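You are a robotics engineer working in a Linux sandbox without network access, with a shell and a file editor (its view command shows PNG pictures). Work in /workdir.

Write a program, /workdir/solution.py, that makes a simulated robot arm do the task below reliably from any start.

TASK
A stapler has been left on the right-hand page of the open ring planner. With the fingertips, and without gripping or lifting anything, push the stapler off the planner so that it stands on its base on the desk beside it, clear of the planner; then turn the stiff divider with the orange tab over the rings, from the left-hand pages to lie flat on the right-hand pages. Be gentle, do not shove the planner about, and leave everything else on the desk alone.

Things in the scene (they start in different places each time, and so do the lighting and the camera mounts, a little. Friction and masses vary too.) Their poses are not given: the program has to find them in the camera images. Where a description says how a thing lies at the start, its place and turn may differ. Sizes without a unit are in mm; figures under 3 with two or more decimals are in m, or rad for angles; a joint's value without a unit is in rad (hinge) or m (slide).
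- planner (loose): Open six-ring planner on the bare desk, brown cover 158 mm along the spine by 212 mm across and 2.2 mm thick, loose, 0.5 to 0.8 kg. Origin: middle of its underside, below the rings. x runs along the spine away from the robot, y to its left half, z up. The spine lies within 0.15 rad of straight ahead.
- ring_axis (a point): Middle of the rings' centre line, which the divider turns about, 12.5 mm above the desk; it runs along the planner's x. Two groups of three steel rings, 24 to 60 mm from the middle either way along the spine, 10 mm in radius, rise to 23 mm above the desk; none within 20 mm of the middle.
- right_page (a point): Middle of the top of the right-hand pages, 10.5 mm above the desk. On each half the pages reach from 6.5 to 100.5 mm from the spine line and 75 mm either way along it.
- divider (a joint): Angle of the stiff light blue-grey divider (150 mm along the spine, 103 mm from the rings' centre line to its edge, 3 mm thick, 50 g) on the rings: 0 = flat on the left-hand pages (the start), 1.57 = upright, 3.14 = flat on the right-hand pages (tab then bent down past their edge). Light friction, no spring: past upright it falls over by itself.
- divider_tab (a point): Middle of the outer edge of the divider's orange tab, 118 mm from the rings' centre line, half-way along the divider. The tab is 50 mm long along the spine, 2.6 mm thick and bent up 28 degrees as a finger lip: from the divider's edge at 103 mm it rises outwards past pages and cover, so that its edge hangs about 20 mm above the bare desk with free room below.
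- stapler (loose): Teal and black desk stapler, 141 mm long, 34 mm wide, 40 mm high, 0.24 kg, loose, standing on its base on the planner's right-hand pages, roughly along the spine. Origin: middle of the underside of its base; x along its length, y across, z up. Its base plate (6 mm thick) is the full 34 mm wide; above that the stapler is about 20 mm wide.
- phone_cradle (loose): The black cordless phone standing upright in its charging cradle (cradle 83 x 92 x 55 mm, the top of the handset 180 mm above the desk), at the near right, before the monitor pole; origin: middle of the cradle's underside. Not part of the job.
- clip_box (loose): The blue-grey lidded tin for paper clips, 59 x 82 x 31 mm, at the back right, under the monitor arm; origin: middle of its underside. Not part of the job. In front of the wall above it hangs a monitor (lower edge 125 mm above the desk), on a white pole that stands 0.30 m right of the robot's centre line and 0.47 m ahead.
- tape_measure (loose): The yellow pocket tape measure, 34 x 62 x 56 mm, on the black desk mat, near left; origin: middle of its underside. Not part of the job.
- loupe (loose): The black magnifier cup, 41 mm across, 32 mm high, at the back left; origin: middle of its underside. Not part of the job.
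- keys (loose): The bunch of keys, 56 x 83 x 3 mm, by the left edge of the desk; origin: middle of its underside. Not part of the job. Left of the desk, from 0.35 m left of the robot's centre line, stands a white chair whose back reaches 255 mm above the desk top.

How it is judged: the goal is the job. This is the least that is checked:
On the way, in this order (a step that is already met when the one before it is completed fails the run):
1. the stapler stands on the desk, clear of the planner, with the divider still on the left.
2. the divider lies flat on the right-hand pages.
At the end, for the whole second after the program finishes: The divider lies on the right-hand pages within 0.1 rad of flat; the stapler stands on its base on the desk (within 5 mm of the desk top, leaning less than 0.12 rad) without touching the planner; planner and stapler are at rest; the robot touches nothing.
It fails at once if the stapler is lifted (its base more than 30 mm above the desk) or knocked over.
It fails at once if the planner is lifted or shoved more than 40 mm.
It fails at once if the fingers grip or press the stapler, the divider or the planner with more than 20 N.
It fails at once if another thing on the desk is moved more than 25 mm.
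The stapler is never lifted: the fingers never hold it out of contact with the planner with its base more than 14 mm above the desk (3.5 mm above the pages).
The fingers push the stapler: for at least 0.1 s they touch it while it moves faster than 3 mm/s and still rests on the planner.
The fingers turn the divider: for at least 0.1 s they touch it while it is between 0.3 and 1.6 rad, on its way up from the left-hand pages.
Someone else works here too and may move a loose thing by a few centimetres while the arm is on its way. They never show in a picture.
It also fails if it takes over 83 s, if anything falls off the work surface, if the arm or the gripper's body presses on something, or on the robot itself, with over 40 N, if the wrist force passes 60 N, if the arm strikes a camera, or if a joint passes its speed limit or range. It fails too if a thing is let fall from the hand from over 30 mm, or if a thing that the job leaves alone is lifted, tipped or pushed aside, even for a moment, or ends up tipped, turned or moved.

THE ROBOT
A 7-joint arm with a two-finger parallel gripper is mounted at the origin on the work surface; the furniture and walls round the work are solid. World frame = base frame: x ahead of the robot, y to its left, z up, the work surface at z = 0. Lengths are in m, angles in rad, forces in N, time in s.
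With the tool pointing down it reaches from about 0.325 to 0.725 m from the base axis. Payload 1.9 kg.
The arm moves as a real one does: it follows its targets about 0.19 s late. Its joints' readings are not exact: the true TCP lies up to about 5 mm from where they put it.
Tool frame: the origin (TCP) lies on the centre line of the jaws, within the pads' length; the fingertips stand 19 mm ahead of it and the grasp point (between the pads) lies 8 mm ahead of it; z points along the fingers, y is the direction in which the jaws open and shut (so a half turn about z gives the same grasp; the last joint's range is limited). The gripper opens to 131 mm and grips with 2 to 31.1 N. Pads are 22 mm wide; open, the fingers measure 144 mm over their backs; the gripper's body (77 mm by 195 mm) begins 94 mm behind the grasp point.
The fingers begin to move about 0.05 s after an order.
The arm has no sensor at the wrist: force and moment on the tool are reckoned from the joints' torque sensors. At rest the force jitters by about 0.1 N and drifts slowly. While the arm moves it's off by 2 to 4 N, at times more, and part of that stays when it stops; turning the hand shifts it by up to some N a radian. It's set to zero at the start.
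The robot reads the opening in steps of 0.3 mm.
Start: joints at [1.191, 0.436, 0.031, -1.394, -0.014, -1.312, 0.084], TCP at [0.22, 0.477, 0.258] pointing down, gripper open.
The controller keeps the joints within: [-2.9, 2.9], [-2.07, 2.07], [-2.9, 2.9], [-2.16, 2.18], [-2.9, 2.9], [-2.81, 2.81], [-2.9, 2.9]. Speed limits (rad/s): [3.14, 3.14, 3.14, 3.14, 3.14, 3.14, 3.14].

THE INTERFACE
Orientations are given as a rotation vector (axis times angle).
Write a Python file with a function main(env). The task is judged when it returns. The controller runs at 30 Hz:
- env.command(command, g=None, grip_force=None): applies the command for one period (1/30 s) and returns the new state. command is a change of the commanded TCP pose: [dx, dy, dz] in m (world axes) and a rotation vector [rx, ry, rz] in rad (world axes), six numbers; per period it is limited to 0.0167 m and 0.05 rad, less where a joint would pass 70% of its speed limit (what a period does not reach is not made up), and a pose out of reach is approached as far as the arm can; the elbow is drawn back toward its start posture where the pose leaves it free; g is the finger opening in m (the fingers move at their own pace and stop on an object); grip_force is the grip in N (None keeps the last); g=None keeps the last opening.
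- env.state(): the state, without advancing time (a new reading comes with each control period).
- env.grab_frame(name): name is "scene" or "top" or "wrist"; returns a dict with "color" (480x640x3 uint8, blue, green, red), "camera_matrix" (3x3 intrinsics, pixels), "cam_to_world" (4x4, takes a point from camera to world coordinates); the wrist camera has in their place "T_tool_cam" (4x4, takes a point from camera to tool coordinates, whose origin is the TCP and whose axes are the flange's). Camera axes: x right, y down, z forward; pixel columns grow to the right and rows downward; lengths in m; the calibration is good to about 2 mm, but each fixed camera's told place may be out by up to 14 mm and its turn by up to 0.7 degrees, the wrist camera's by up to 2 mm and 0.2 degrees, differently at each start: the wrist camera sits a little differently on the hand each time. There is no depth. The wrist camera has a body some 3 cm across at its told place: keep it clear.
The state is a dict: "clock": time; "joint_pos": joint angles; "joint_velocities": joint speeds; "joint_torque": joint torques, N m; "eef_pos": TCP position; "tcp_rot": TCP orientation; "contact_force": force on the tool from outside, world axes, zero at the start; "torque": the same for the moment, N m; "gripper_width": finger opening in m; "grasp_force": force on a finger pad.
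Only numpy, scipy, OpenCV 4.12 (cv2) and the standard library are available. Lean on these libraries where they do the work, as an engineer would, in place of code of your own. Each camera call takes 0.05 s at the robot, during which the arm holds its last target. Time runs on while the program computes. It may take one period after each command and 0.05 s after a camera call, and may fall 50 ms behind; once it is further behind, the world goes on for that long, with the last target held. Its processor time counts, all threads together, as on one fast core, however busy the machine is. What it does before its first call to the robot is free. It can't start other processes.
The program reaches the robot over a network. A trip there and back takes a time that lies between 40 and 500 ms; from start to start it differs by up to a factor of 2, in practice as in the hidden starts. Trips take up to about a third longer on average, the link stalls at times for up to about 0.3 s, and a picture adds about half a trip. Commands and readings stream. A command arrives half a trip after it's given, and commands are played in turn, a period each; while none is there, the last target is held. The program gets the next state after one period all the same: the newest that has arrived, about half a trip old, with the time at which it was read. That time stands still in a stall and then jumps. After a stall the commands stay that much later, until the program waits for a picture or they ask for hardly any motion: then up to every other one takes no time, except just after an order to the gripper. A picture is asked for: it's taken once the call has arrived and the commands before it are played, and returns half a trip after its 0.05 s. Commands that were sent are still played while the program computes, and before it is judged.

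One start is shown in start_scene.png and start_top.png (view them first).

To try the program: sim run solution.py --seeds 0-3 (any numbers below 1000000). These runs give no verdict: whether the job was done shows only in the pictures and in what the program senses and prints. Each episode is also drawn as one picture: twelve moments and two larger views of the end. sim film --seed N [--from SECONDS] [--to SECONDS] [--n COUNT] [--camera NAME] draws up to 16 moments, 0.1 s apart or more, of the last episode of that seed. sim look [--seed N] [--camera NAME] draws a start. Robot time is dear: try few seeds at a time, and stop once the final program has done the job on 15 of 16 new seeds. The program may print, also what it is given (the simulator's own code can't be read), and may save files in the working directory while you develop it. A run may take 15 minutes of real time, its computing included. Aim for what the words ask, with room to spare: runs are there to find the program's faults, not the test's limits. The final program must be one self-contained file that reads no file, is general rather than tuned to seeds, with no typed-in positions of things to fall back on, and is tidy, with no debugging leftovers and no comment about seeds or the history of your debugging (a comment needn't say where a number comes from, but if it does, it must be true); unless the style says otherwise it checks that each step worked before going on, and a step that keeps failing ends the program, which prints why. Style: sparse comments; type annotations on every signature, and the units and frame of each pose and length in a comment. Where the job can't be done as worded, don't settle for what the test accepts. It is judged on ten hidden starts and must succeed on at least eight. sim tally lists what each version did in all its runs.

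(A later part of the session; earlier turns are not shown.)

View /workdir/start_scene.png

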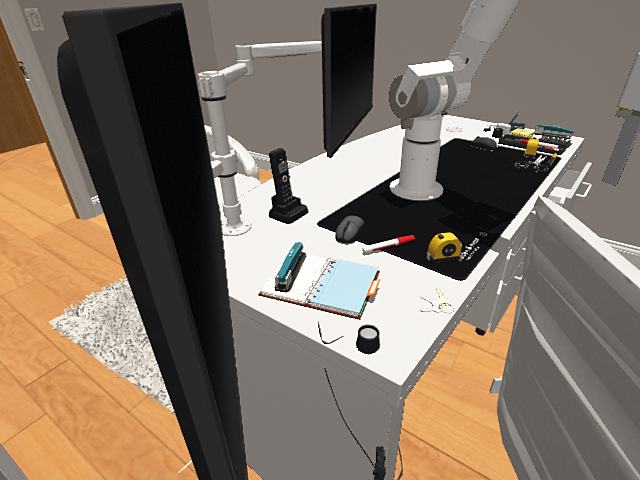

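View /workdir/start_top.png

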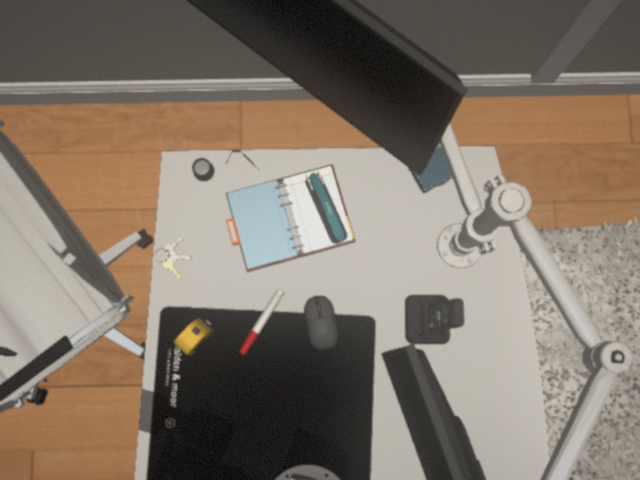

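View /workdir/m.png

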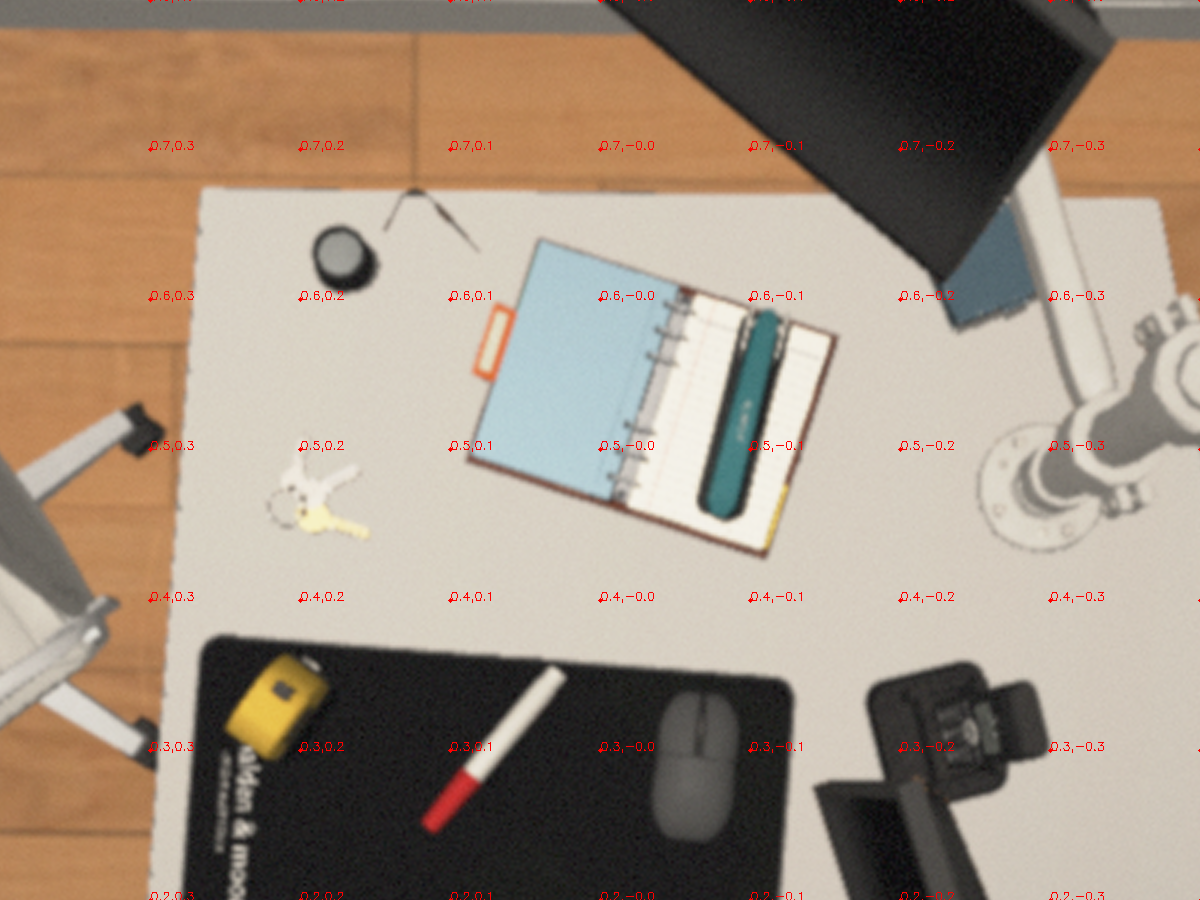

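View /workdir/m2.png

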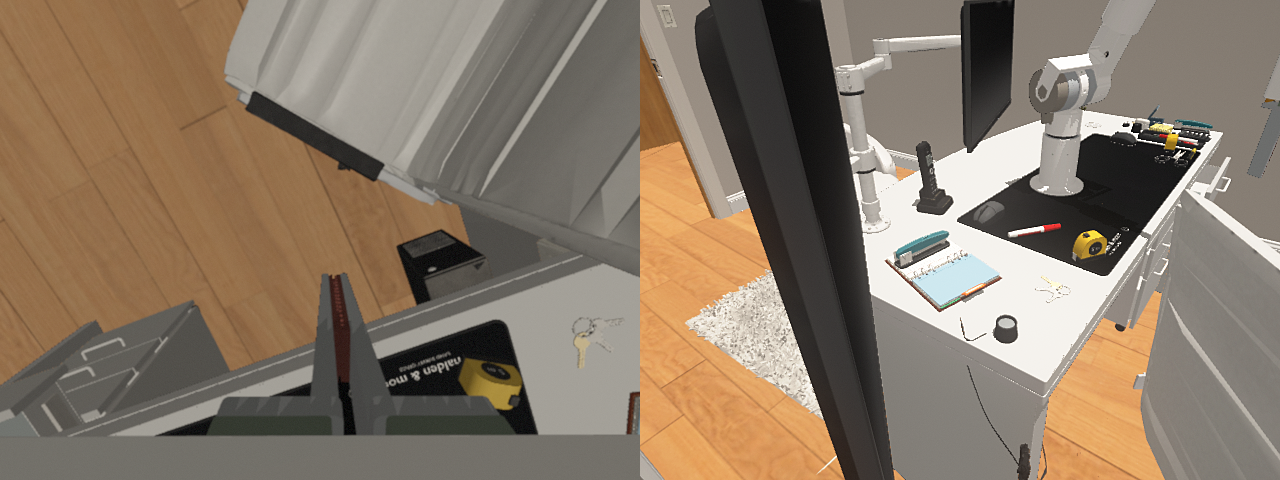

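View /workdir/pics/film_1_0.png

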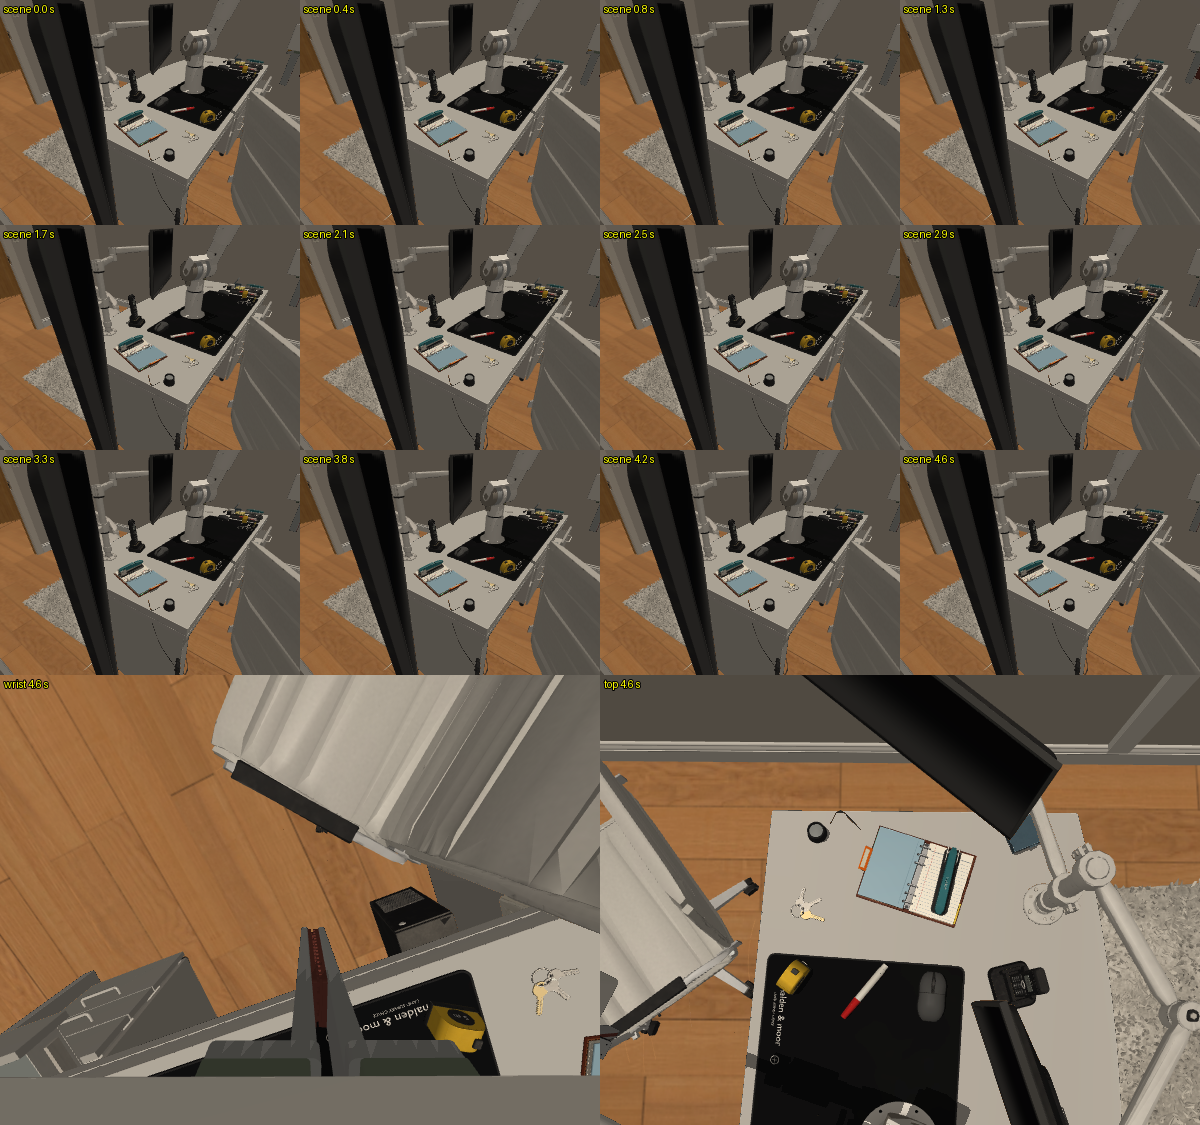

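```bash
cd /workdir; for s in $(seq 4 27); do sim look --seed $s --camera top >/dev/null; done; python3 -c "
import cv2,numpy as np
im=[cv2.imread(f'pics/look_{i}.png')[100:380,140:540] for i in range(7,31)]
for k,i in enumerate(im): cv2.putText(i,str(k+4),(5,20),0,.7,(0,0,255),2)
cv2.imwrite('m.png',np.vstack([np.hstack(im[i:i+4]) for i in range(0,24,4)]))"
```

View /workdir/m.png

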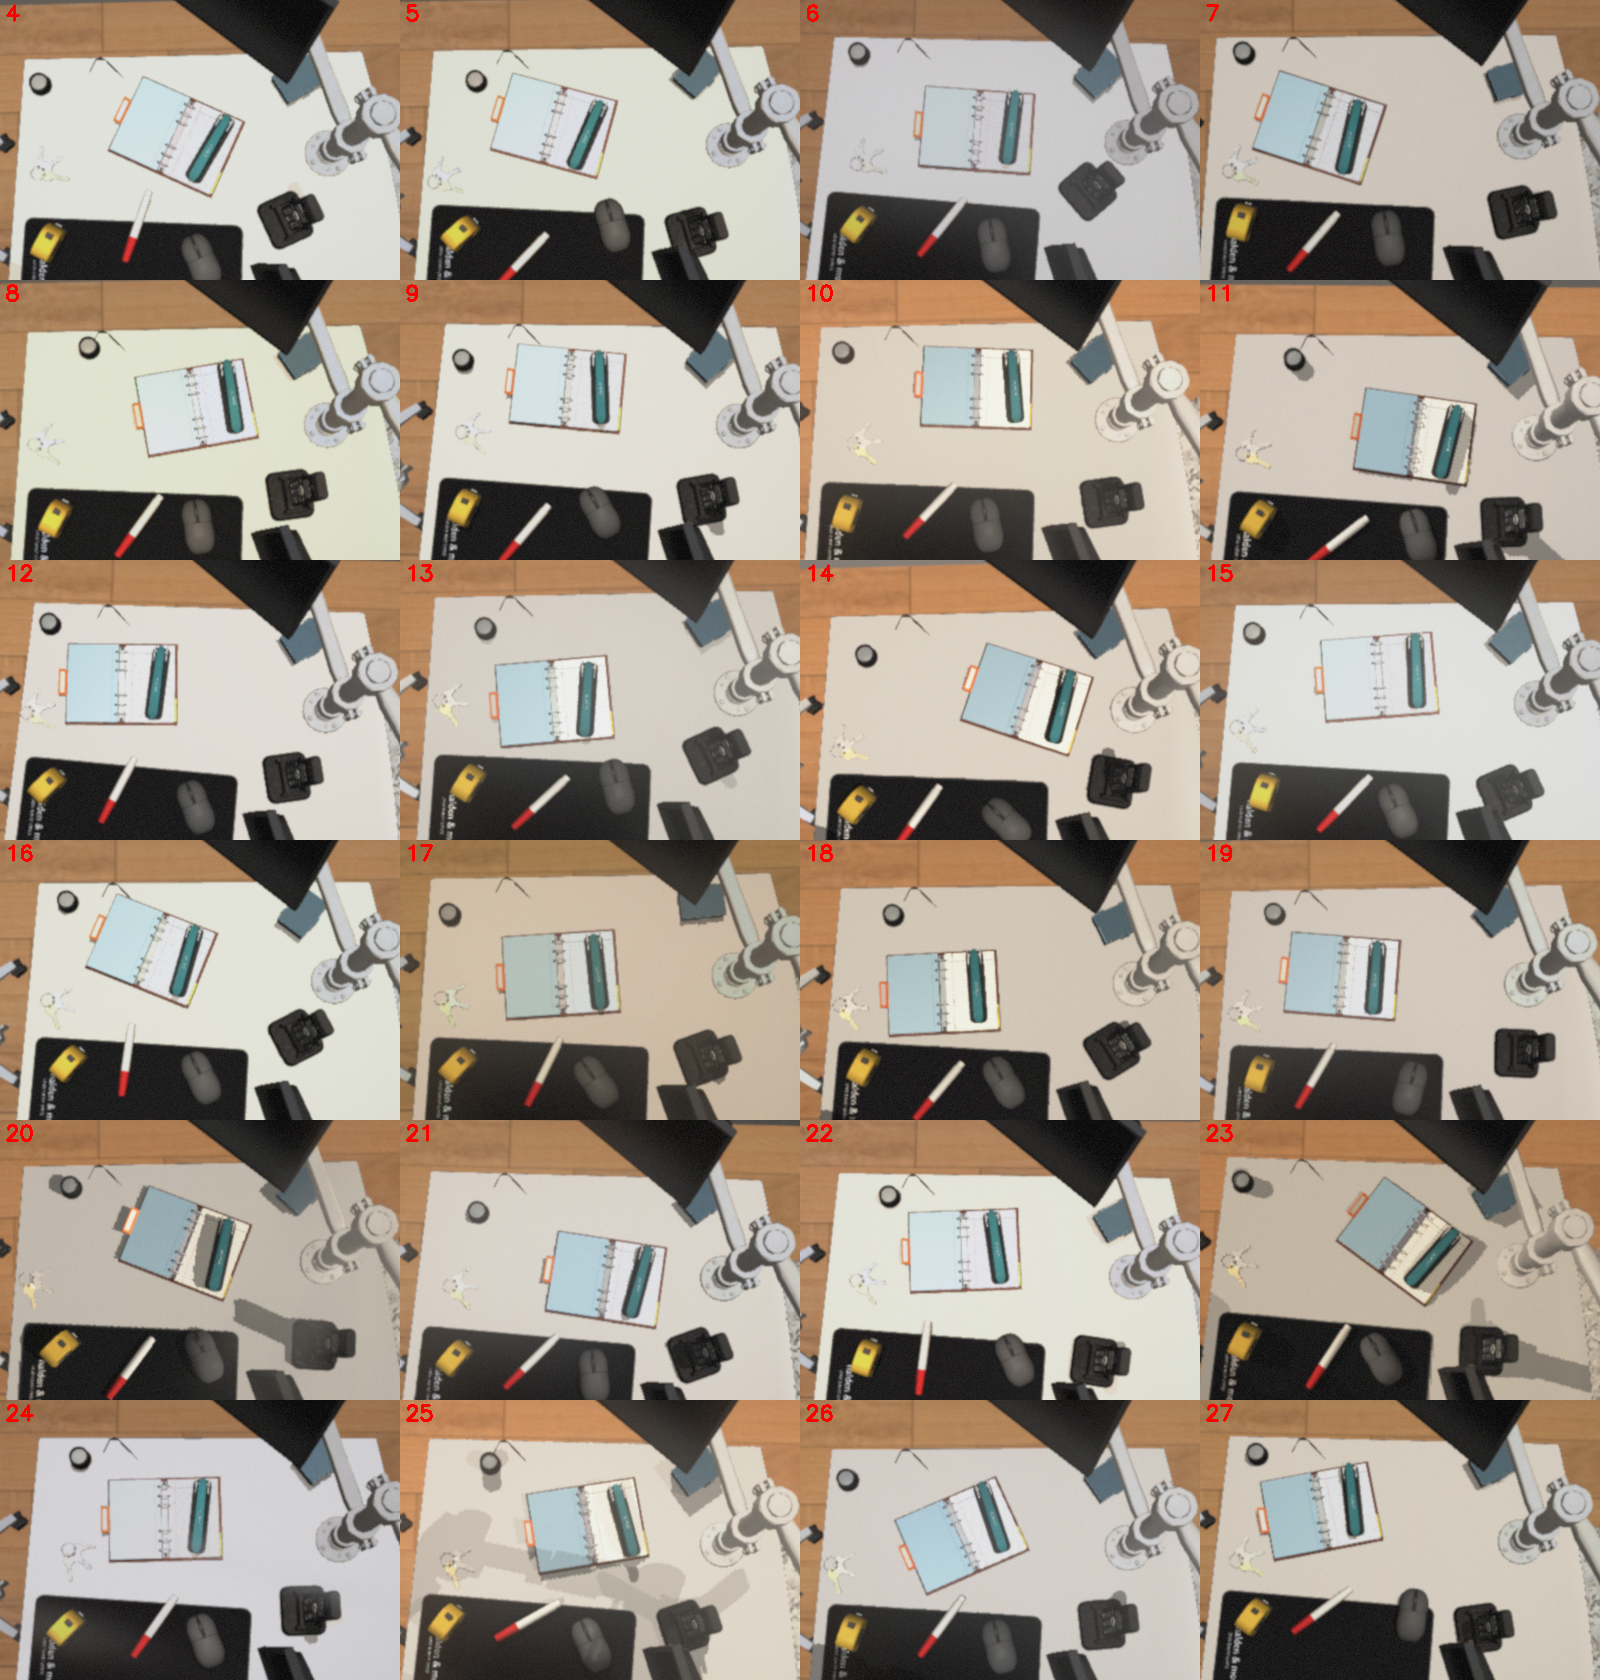

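```bash
cd /workdir; cat > p1.py <<'E'
import numpy as np, pickle, time
from scipy.spatial.transform import Rotation as R
def rot(yaw,tilt=0,axis='x'):
    return R.from_euler('z',yaw)*R.from_euler(axis,tilt)*R.from_euler('x',np.pi)
def main(env):
    np.set_printoptions(precision=4,suppress=True,linewidth=200)
    s=env.state(); P=[s['eef_pos'].copy(),R.from_rotvec(s['tcp_rot'])]
    log=[];fr=[]
    def go(p,r,g=None,v=0.2):
        d=np.array(p)-P[0]; w=(r*P[1].inv()).as_rotvec()
        n=int(30*max(np.linalg.norm(d)/v,np.linalg.norm(w)/0.7,0.3)*1.5)
        u=np.linspace(0,1,n+1);u=u*u*(3-2*u)
        for k in np.diff(u): log.append(env.command(np.r_[d*k,w*k],g=g))
        P[0]=np.array(p);P[1]=r
    def look(names=('wrist',)):
        for i in range(25): log.append(env.command(np.zeros(6)))
        for n in names:
            f=env.grab_frame(n); s=env.command(np.zeros(6)); f['s']=s;f['n']=n;fr.append(f)
        print(round(s['clock'],2),'err',s['eef_pos']-P[0],(R.from_rotvec(s['tcp_rot'])*P[1].inv()).as_rotvec(),s['joint_pos'],s['contact_force'])
    look(('top','wrist','scene'))
    go([0.22,0.46,0.33],P[1])
    go([0.40,0.22,0.33],rot(0.5),g=0.0)
    look(('wrist','scene'))
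    go([0.44,-0.05,0.15],rot(0)); look(('wrist','scene','top'))
    go([0.44,-0.05,0.09],rot(0),g=0.131); look(('wrist','scene'))
    go([0.50,-0.05,0.09],rot(-0.35,-0.7),g=0.131); look(('wrist','scene','top'))
    go([0.50,0.0,0.10],rot(-1.57),g=0.07); look(('wrist','scene','top'))
    go([0.50,-0.06,0.08],rot(-1.57,0.5,'y'),g=0.07); look(('wrist','scene','top'))
    pickle.dump((fr,log),open('/workdir/d/p1.pkl','wb'))
E
python3 -c "
from p1 import *
print(rot(-1.57,0.5,'y').apply([0,0,1]),rot(-1.57,0.5,'y').apply([1,0,0]),rot(-.35,-0.7).apply([0,0,1]))"
```

```text
[-3.81779362e-04  4.79425387e-01 -8.77582562e-01] [ 6.98842435e-04 -8.77582284e-01 -4.79425539e-01] [-0.22090083 -0.60516052 -0.76484219]
```

```bash
cd /workdir; sed -i "s/rot(-1.57,0.5,'y')/rot(-1.57,-0.5,'y')/" p1.py; sim run p1.py --seeds 14; python3 -c "
import pickle,cv2,numpy as np
fr,log=pickle.load(open('d/p1.pkl','rb'))
w=[f['color'] for f in fr if f['n']=='wrist'][1:]
cv2.imwrite('m.png',np.vstack([np.hstack(w[i:i+2]) for i in (0,2,4)]))
w=[f['color'] for f in fr if f['n']=='scene'][1:]
cv2.imwrite('m2.png',np.vstack([np.hstack(w[i:i+2]) for i in (0,2,4)]))
"
```

View /workdir/m.png

View /workdir/m2.png

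```text
seed 14: ran (23.62 s)
  peaks (forces smoothed over 0.04 s; joint_speed as a share of its limit): {'wrist_N': 0.86, 'joint_speed': 0.26}
  printed:
    1.58 err [0.     0.     0.0001] [ 0.0001 -0.0002  0.0002] [ 1.1907  0.4448  0.0327 -1.3999 -0.0119 -1.3124  0.0837] [ 0.6895  0.4956 -1.1871]
    5.78 err [0.0021 0.0021 0.0071] [ 0.0062 -0.0144 -0.0007] [ 0.6904  0.2729 -0.1336 -1.4094  0.0337 -1.4461  0.0588] [ 0.1908  0.5769 -1.4295]
    9.85 err [0.0022 0.0022 0.0071] [-0.0014 -0.0157 -0.0006] [ 0.1265  0.4105 -0.1944 -1.7781  0.0944 -0.9462 -0.1056] [-0.9812  1.8871 -0.2075]
    11.64 err [0.0021 0.0022 0.0071] [-0.0015 -0.0157 -0.0007] [ 0.0855  0.4921 -0.1424 -1.8563  0.0939 -0.7838 -0.1051] [-0.4633  1.5715 -1.289 ]
    14.95 err [0.0021 0.0021 0.0071] [-0.0056 -0.0112  0.0096] [ 0.4755  0.9215 -0.2884 -1.4304 -0.3642 -1.2433  0.79  ] [ 0.2004  1.1417 -0.8303]
    19.51 err [0.0021 0.0021 0.0071] [-0.0157  0.0014 -0.0007] [ 0.2011  0.5965 -0.1631 -1.6403  0.0956 -0.9156  1.5779] [ 1.1422  0.6596 -0.7832]
    22.2 err [0.0021 0.0021 0.0071] [-0.0157  0.0009 -0.0012] [ 0.4968  0.7825 -0.3589 -1.6769 -0.3333 -0.8638  2.029 ] [ 1.3618  1.2119 -0.2847]
seed 14 drawn, picture: /workdir/pics/film_2_14.png
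1 run
```

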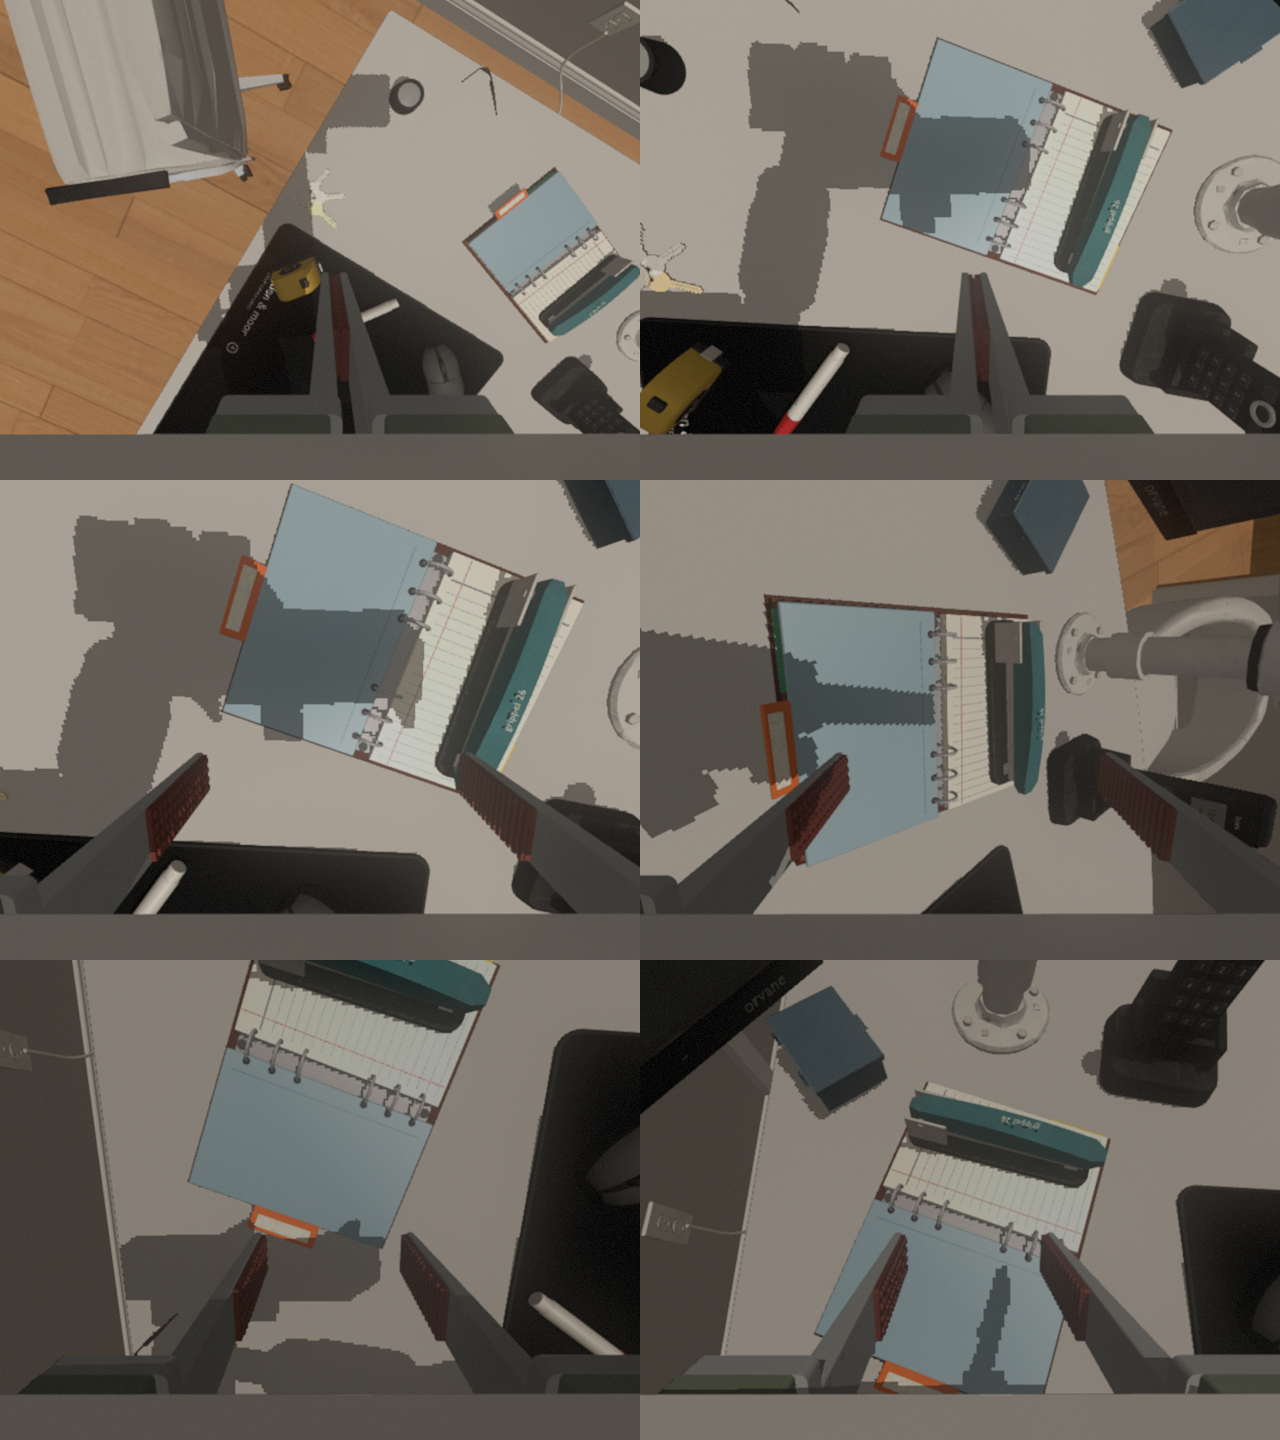

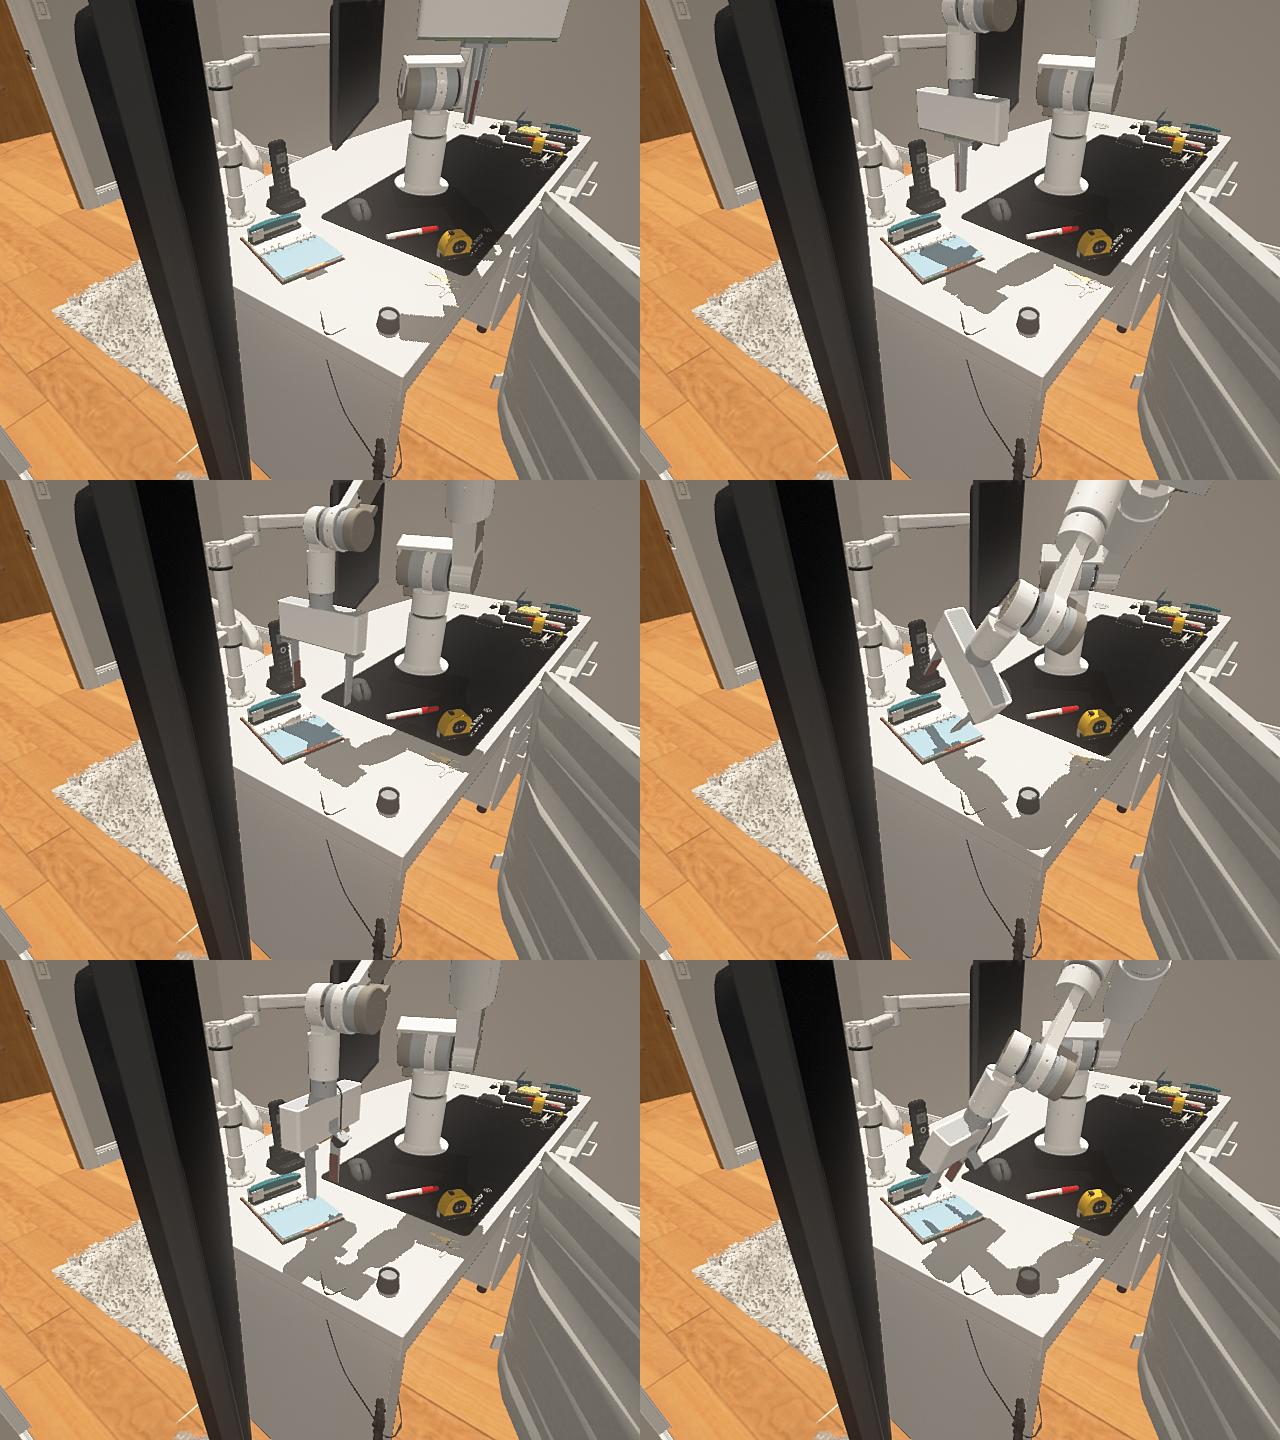

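```bash
cd /workdir; cat > v1.py <<'E'
import pickle,cv2,numpy as np
from scipy.spatial.transform import Rotation as R
fr,log=pickle.load(open('d/p1.pkl','rb'))
w=[f for f in fr if f['n']=='wrist'];sc=[f for f in fr if f['n']=='scene']
def z(f,x0,y0,x1,y1,s,g=1.6): return cv2.convertScaleAbs(cv2.resize(f['color'][y0:y1,x0:x1],None,fx=s,fy=s,interpolation=cv2.INTER_CUBIC),alpha=g)
a=z(w[4],100,100,440,400,3);b=z(w[6],220,100,500,400,3)
c=z(w[3],200,0,640,330,2.727);d=z(sc[5],250,100,415,265,4,1)
c=cv2.resize(c,(1200,900));d=cv2.copyMakeBorder(d,0,240,0,0,0)
cv2.imwrite('m.png',np.vstack([np.hstack([a,b]),np.hstack([c,d])]))
print(w[0]['T_tool_cam'],w[0]['camera_matrix'])
for l in log[20:60:3]: print(round(l['clock'],2),l['eef_pos'].round(4))
E
python3 v1.py; python3 -c "import mujoco"
```

View /workdir/m.png

```text
[[-1.89866467e-04 -9.74003210e-01 -2.26534127e-01  6.72017560e-02]
 [ 9.99998905e-01 -5.17466654e-04  1.38675760e-03 -8.16754960e-03]
 [-1.46793021e-03 -2.26533616e-01  9.74002241e-01 -1.58343103e-01]
 [ 0.00000000e+00  0.00000000e+00  0.00000000e+00  1.00000000e+00]] [[355.97587992   0.         319.940341  ]
 [  0.         355.97587992 242.98417263]
 [  0.           0.           1.        ]]
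0.64 [0.2176 0.4747 0.2505]
0.74 [0.2177 0.4747 0.2505]
1.65 [0.2177 0.4747 0.2505]
1.75 [0.2177 0.4747 0.2505]
1.85 [0.2175 0.4744 0.2508]
1.95 [0.218  0.4741 0.2577]
2.05 [0.2197 0.4727 0.2722]
2.15 [0.2203 0.4702 0.2893]
2.25 [0.2211 0.4672 0.3071]
2.35 [0.2218 0.4647 0.3223]
2.45 [0.2221 0.463  0.3309]
2.55 [0.2228 0.4611 0.3339]
2.65 [0.2252 0.4583 0.3358]
2.75 [0.2296 0.452  0.3366]
```

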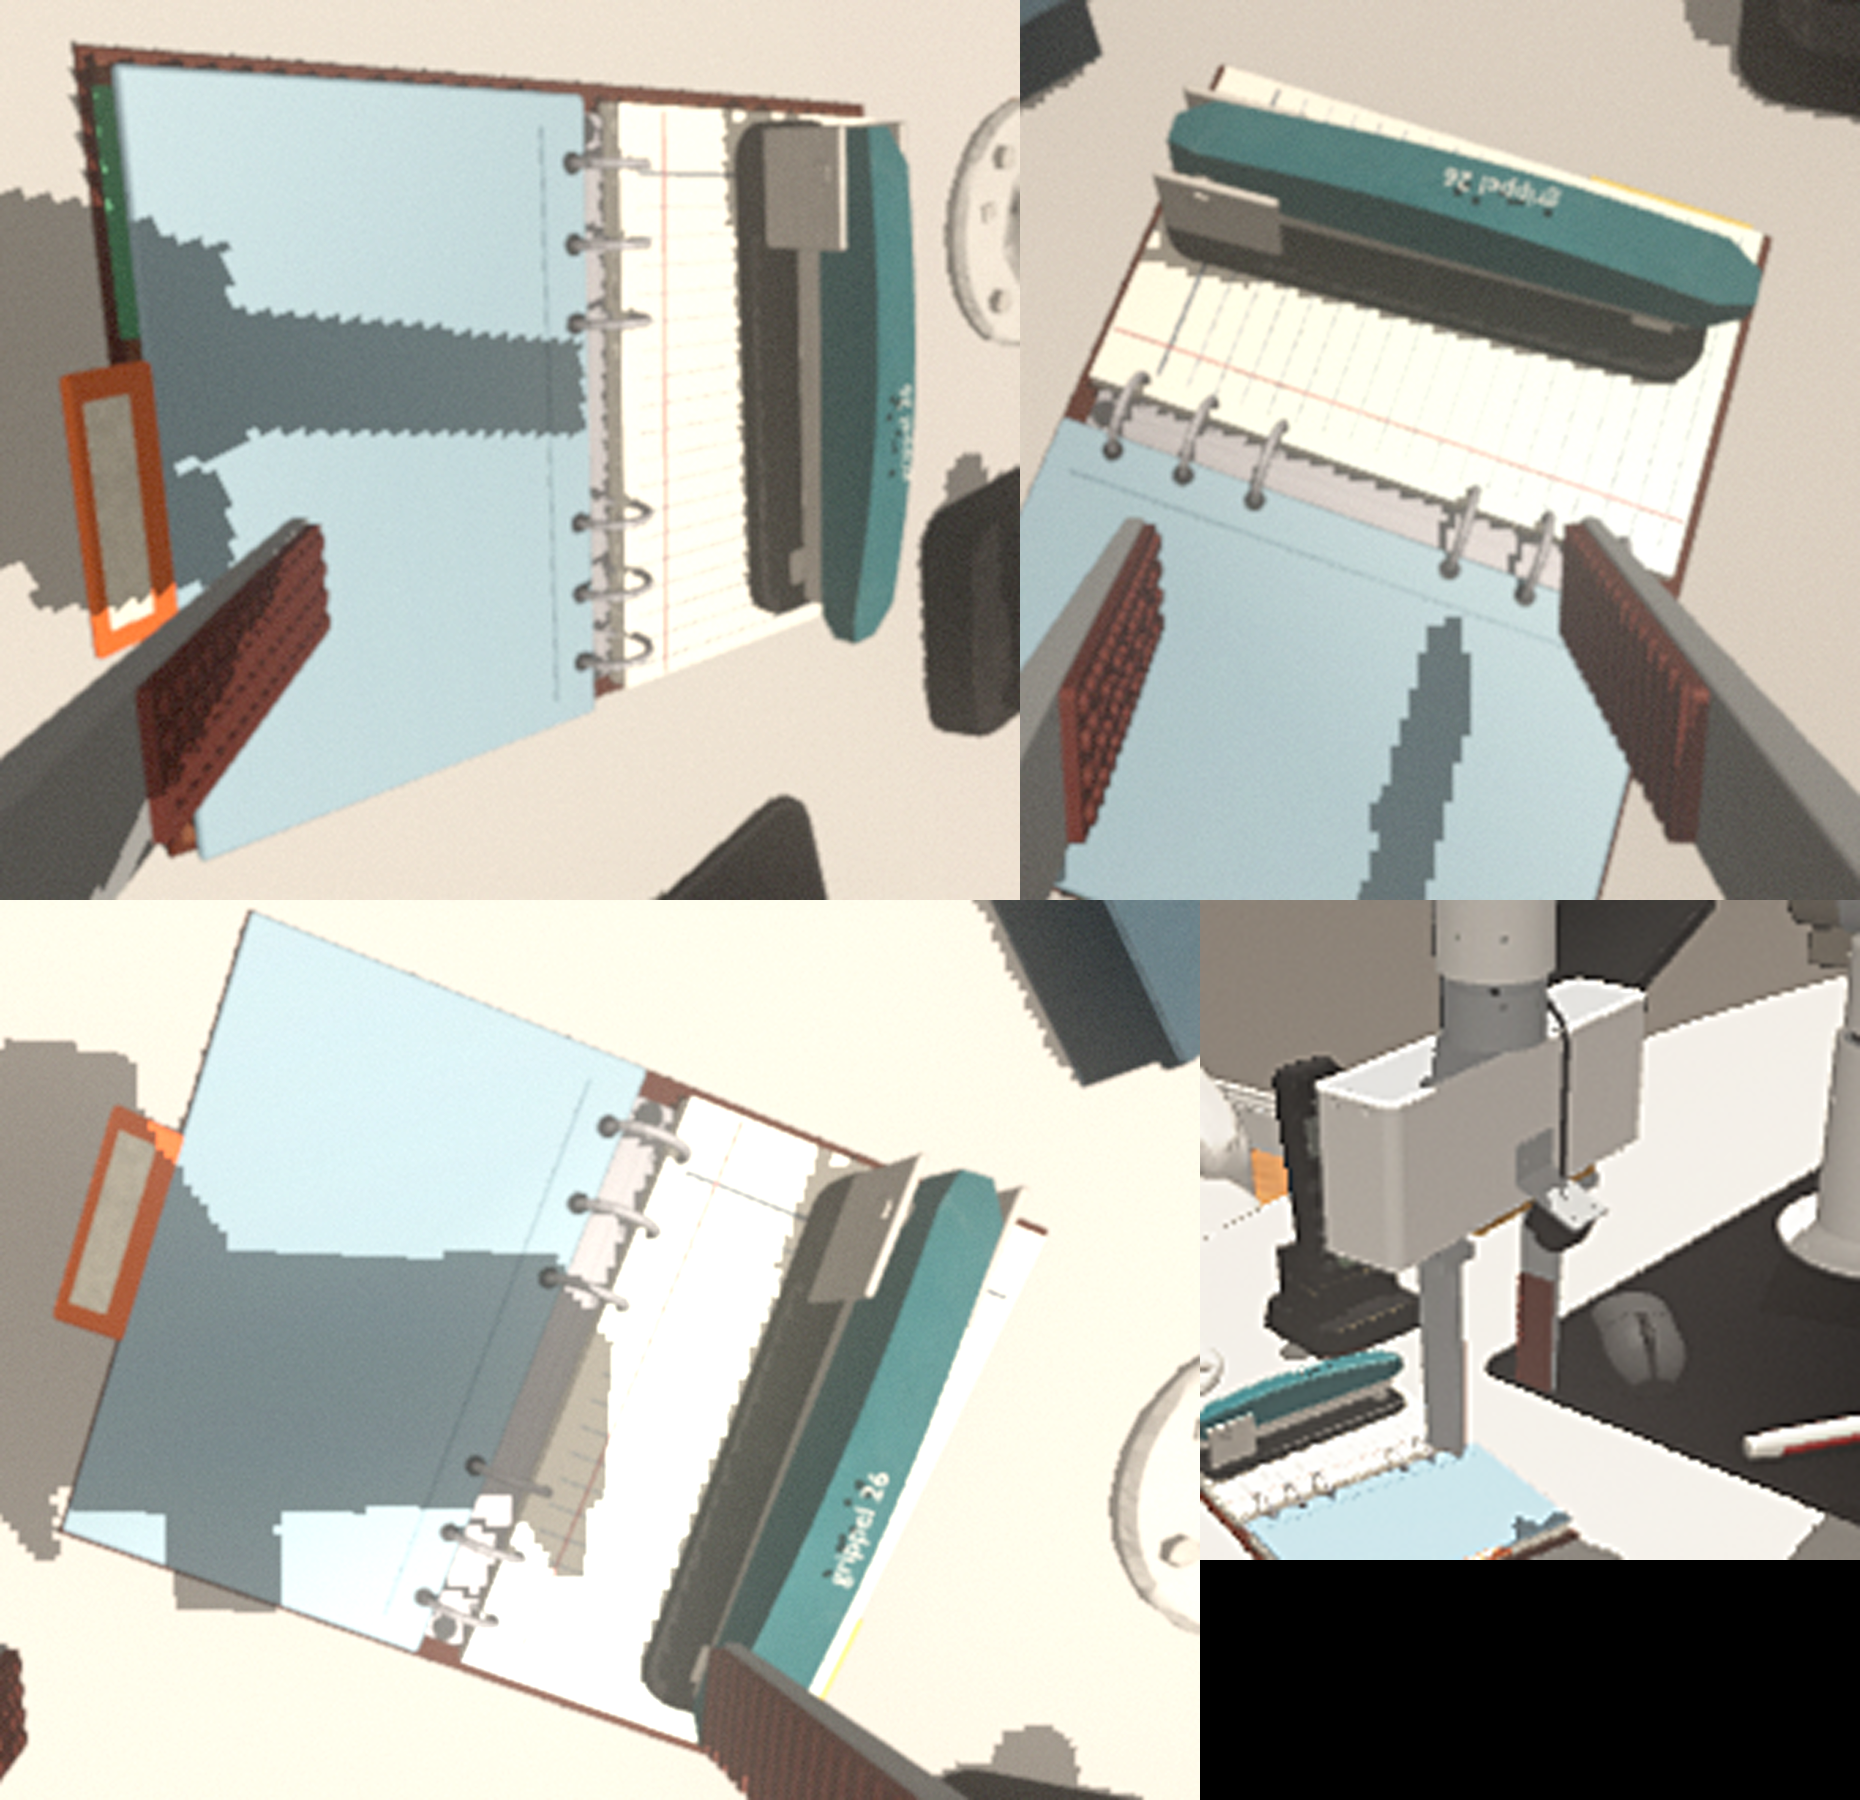

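```bash
cd /workdir; cat > v2.py <<'E'
import pickle,cv2,numpy as np
from scipy.spatial.transform import Rotation as R
np.set_printoptions(precision=4,suppress=True)
fr,log=pickle.load(open('d/p1.pkl','rb'))
w=[f for f in fr if f['n']=='wrist'];sc=[f for f in fr if f['n']=='scene'];tp=[f for f in fr if f['n']=='top']
def T(f):
    if 'cam_to_world' in f: return f['cam_to_world']
    M=np.eye(4);M[:3,:3]=R.from_rotvec(f['s']['tcp_rot']).as_matrix();M[:3,3]=f['s']['eef_pos'];return M@f['T_tool_cam']
def ray(f,u,M=None):
    M=T(f) if M is None else M
    d=M[:3,:3]@np.linalg.solve(f['camera_matrix'],[u[0],u[1],1]);return M[:3,3],d/np.linalg.norm(d)
def pl(f,u,z,ax=2,M=None):
    o,d=ray(f,u,M);return o+d*(z-o[ax])/d[ax]
def tri(*a):
    A=0;b=0
    for f,u in a:
        o,d=ray(f,u);P=np.eye(3)-np.outer(d,d);A=A+P;b=b+P@o
    p=np.linalg.solve(A,b);return p,[round(1e3*np.linalg.norm(np.cross(p-ray(f,u)[0],ray(f,u)[1])),1) for f,u in a]
A=lambda x,y:(w[4],(100+(x+.5)/3-.5,100+(y+.5)/3-.5))
B=lambda x,y:(w[6],(220+(x-1020+.5)/3-.5,100+(y+.5)/3-.5))
C=lambda x,y:(w[3],(200+(x+.5)/2.727-.5,(y-900+.5)/2.727-.5))
if __name__=='__main__':
  Tc=w[0]['T_tool_cam']
  for u in [(320,527),(329,625),(150,690),(165,845)]: print('pad',pl(*A(*u),-.0655,1,Tc))
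  for u in [(1567,527),(1562,630),(1692,687),(1680,842)]: print('padR',pl(*B(*u),.035,1,Tc))
  for u in [(1159,527),(1163,625),(1076,690),(1082,838)]: print('padL',pl(*B(*u),-.035,1,Tc))
  print('div far-left',tri(A(115,66),C(251,911)))
  print('div far-ring',tri(A(583,97),C(645,1071)))
  print('div near-ring',tri(A(594,709),C(416,1650)))
  print('div near-left',tri(A(202,860),C(65,1528)))
  print('tab far',tri(A(61,377),C(118,1105)),'tab near',tri(A(98,657),C(54,1315)))
  print('cheek top far',tri(A(840,127),B(1155,176),C(918,1155)))
  print('cheek top near',tri(A(843,249),B(1279,201),C(872,1296)))
  print('cheek bot near',tri(A(768,246),B(1281,254),C(808,1301)))
  print('cheek2',tri(A(902,123),B(1185,90),C(1026,1187)))
  print('text g',tri(A(905,388),B(1446,178),C(880,1476)))
  print('flange',[pl(w[6],u,0.005) for u in [(312,55),(409,55),(360,92)]],[pl(w[2],u,.003) for u in [(555,205),(600,153),(610,251)]])
  def z(f,s=2): return cv2.resize(f['color'],None,fx=s,fy=s,interpolation=cv2.INTER_CUBIC)
  cv2.imwrite('m.png',np.vstack([np.hstack([z(w[0],1.5),z(w[1],1.5)]),np.hstack([z(tp[0],1.5),z(sc[0],1.5)])]))
E
python3 v2.py
```

View /workdir/m.png

```text
pad [ 0.0104 -0.0655  0.0137]
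pad [-0.0077 -0.0655  0.0145]
pad [ 0.0115 -0.0655 -0.0478]
pad [-0.0077 -0.0655 -0.0486]
padR [0.0085 0.035  0.0191]
padR [-0.0105  0.035   0.0186]
padR [ 0.0101  0.035  -0.0446]
padR [-0.0098  0.035  -0.045 ]
padL [ 0.0109 -0.035   0.012 ]
padL [-0.0069 -0.035   0.0125]
padL [ 0.0126 -0.035  -0.0502]
padL [-0.005  -0.035  -0.0513]
div far-left (array([ 0.6032, -0.0231,  0.0137]), [np.float64(0.1), np.float64(0.1)])
div far-ring (array([ 0.5707, -0.1137,  0.0128]), [np.float64(0.1), np.float64(0.1)])
div near-ring (array([ 0.4309, -0.0634,  0.0124]), [np.float64(0.2), np.float64(0.2)])
div near-left (array([0.4634, 0.0268, 0.0124]), [np.float64(0.0), np.float64(0.0)])
tab far (array([0.5616, 0.0075, 0.0196]), [np.float64(0.3), np.float64(0.3)]) tab near (array([0.5157, 0.0241, 0.0207]), [np.float64(0.0), np.float64(0.0)])
cheek top far (array([ 0.5471, -0.1624,  0.0417]), [np.float64(0.2), np.float64(0.3), np.float64(0.3)])
cheek top near (array([ 0.5189, -0.1568,  0.0403]), [np.float64(0.4), np.float64(0.4), np.float64(0.4)])
cheek bot near (array([ 0.5193, -0.1551,  0.0162]), [np.float64(0.1), np.float64(0.4), np.float64(0.3)])
cheek2 (array([ 0.5409, -0.1853,  0.0417]), [np.float64(0.4), np.float64(0.7), np.float64(0.7)])
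text g (array([ 0.4819, -0.1568,  0.0511]), [np.float64(0.2), np.float64(0.8), np.float64(0.8)])
flange [array([ 0.5165, -0.2851,  0.005 ]), array([ 0.4313, -0.2852,  0.005 ]), array([ 0.4756, -0.2464,  0.005 ])] [array([ 0.4731, -0.2478,  0.003 ]), array([ 0.5176, -0.2802,  0.003 ]), array([ 0.4313, -0.3036,  0.003 ])]
```

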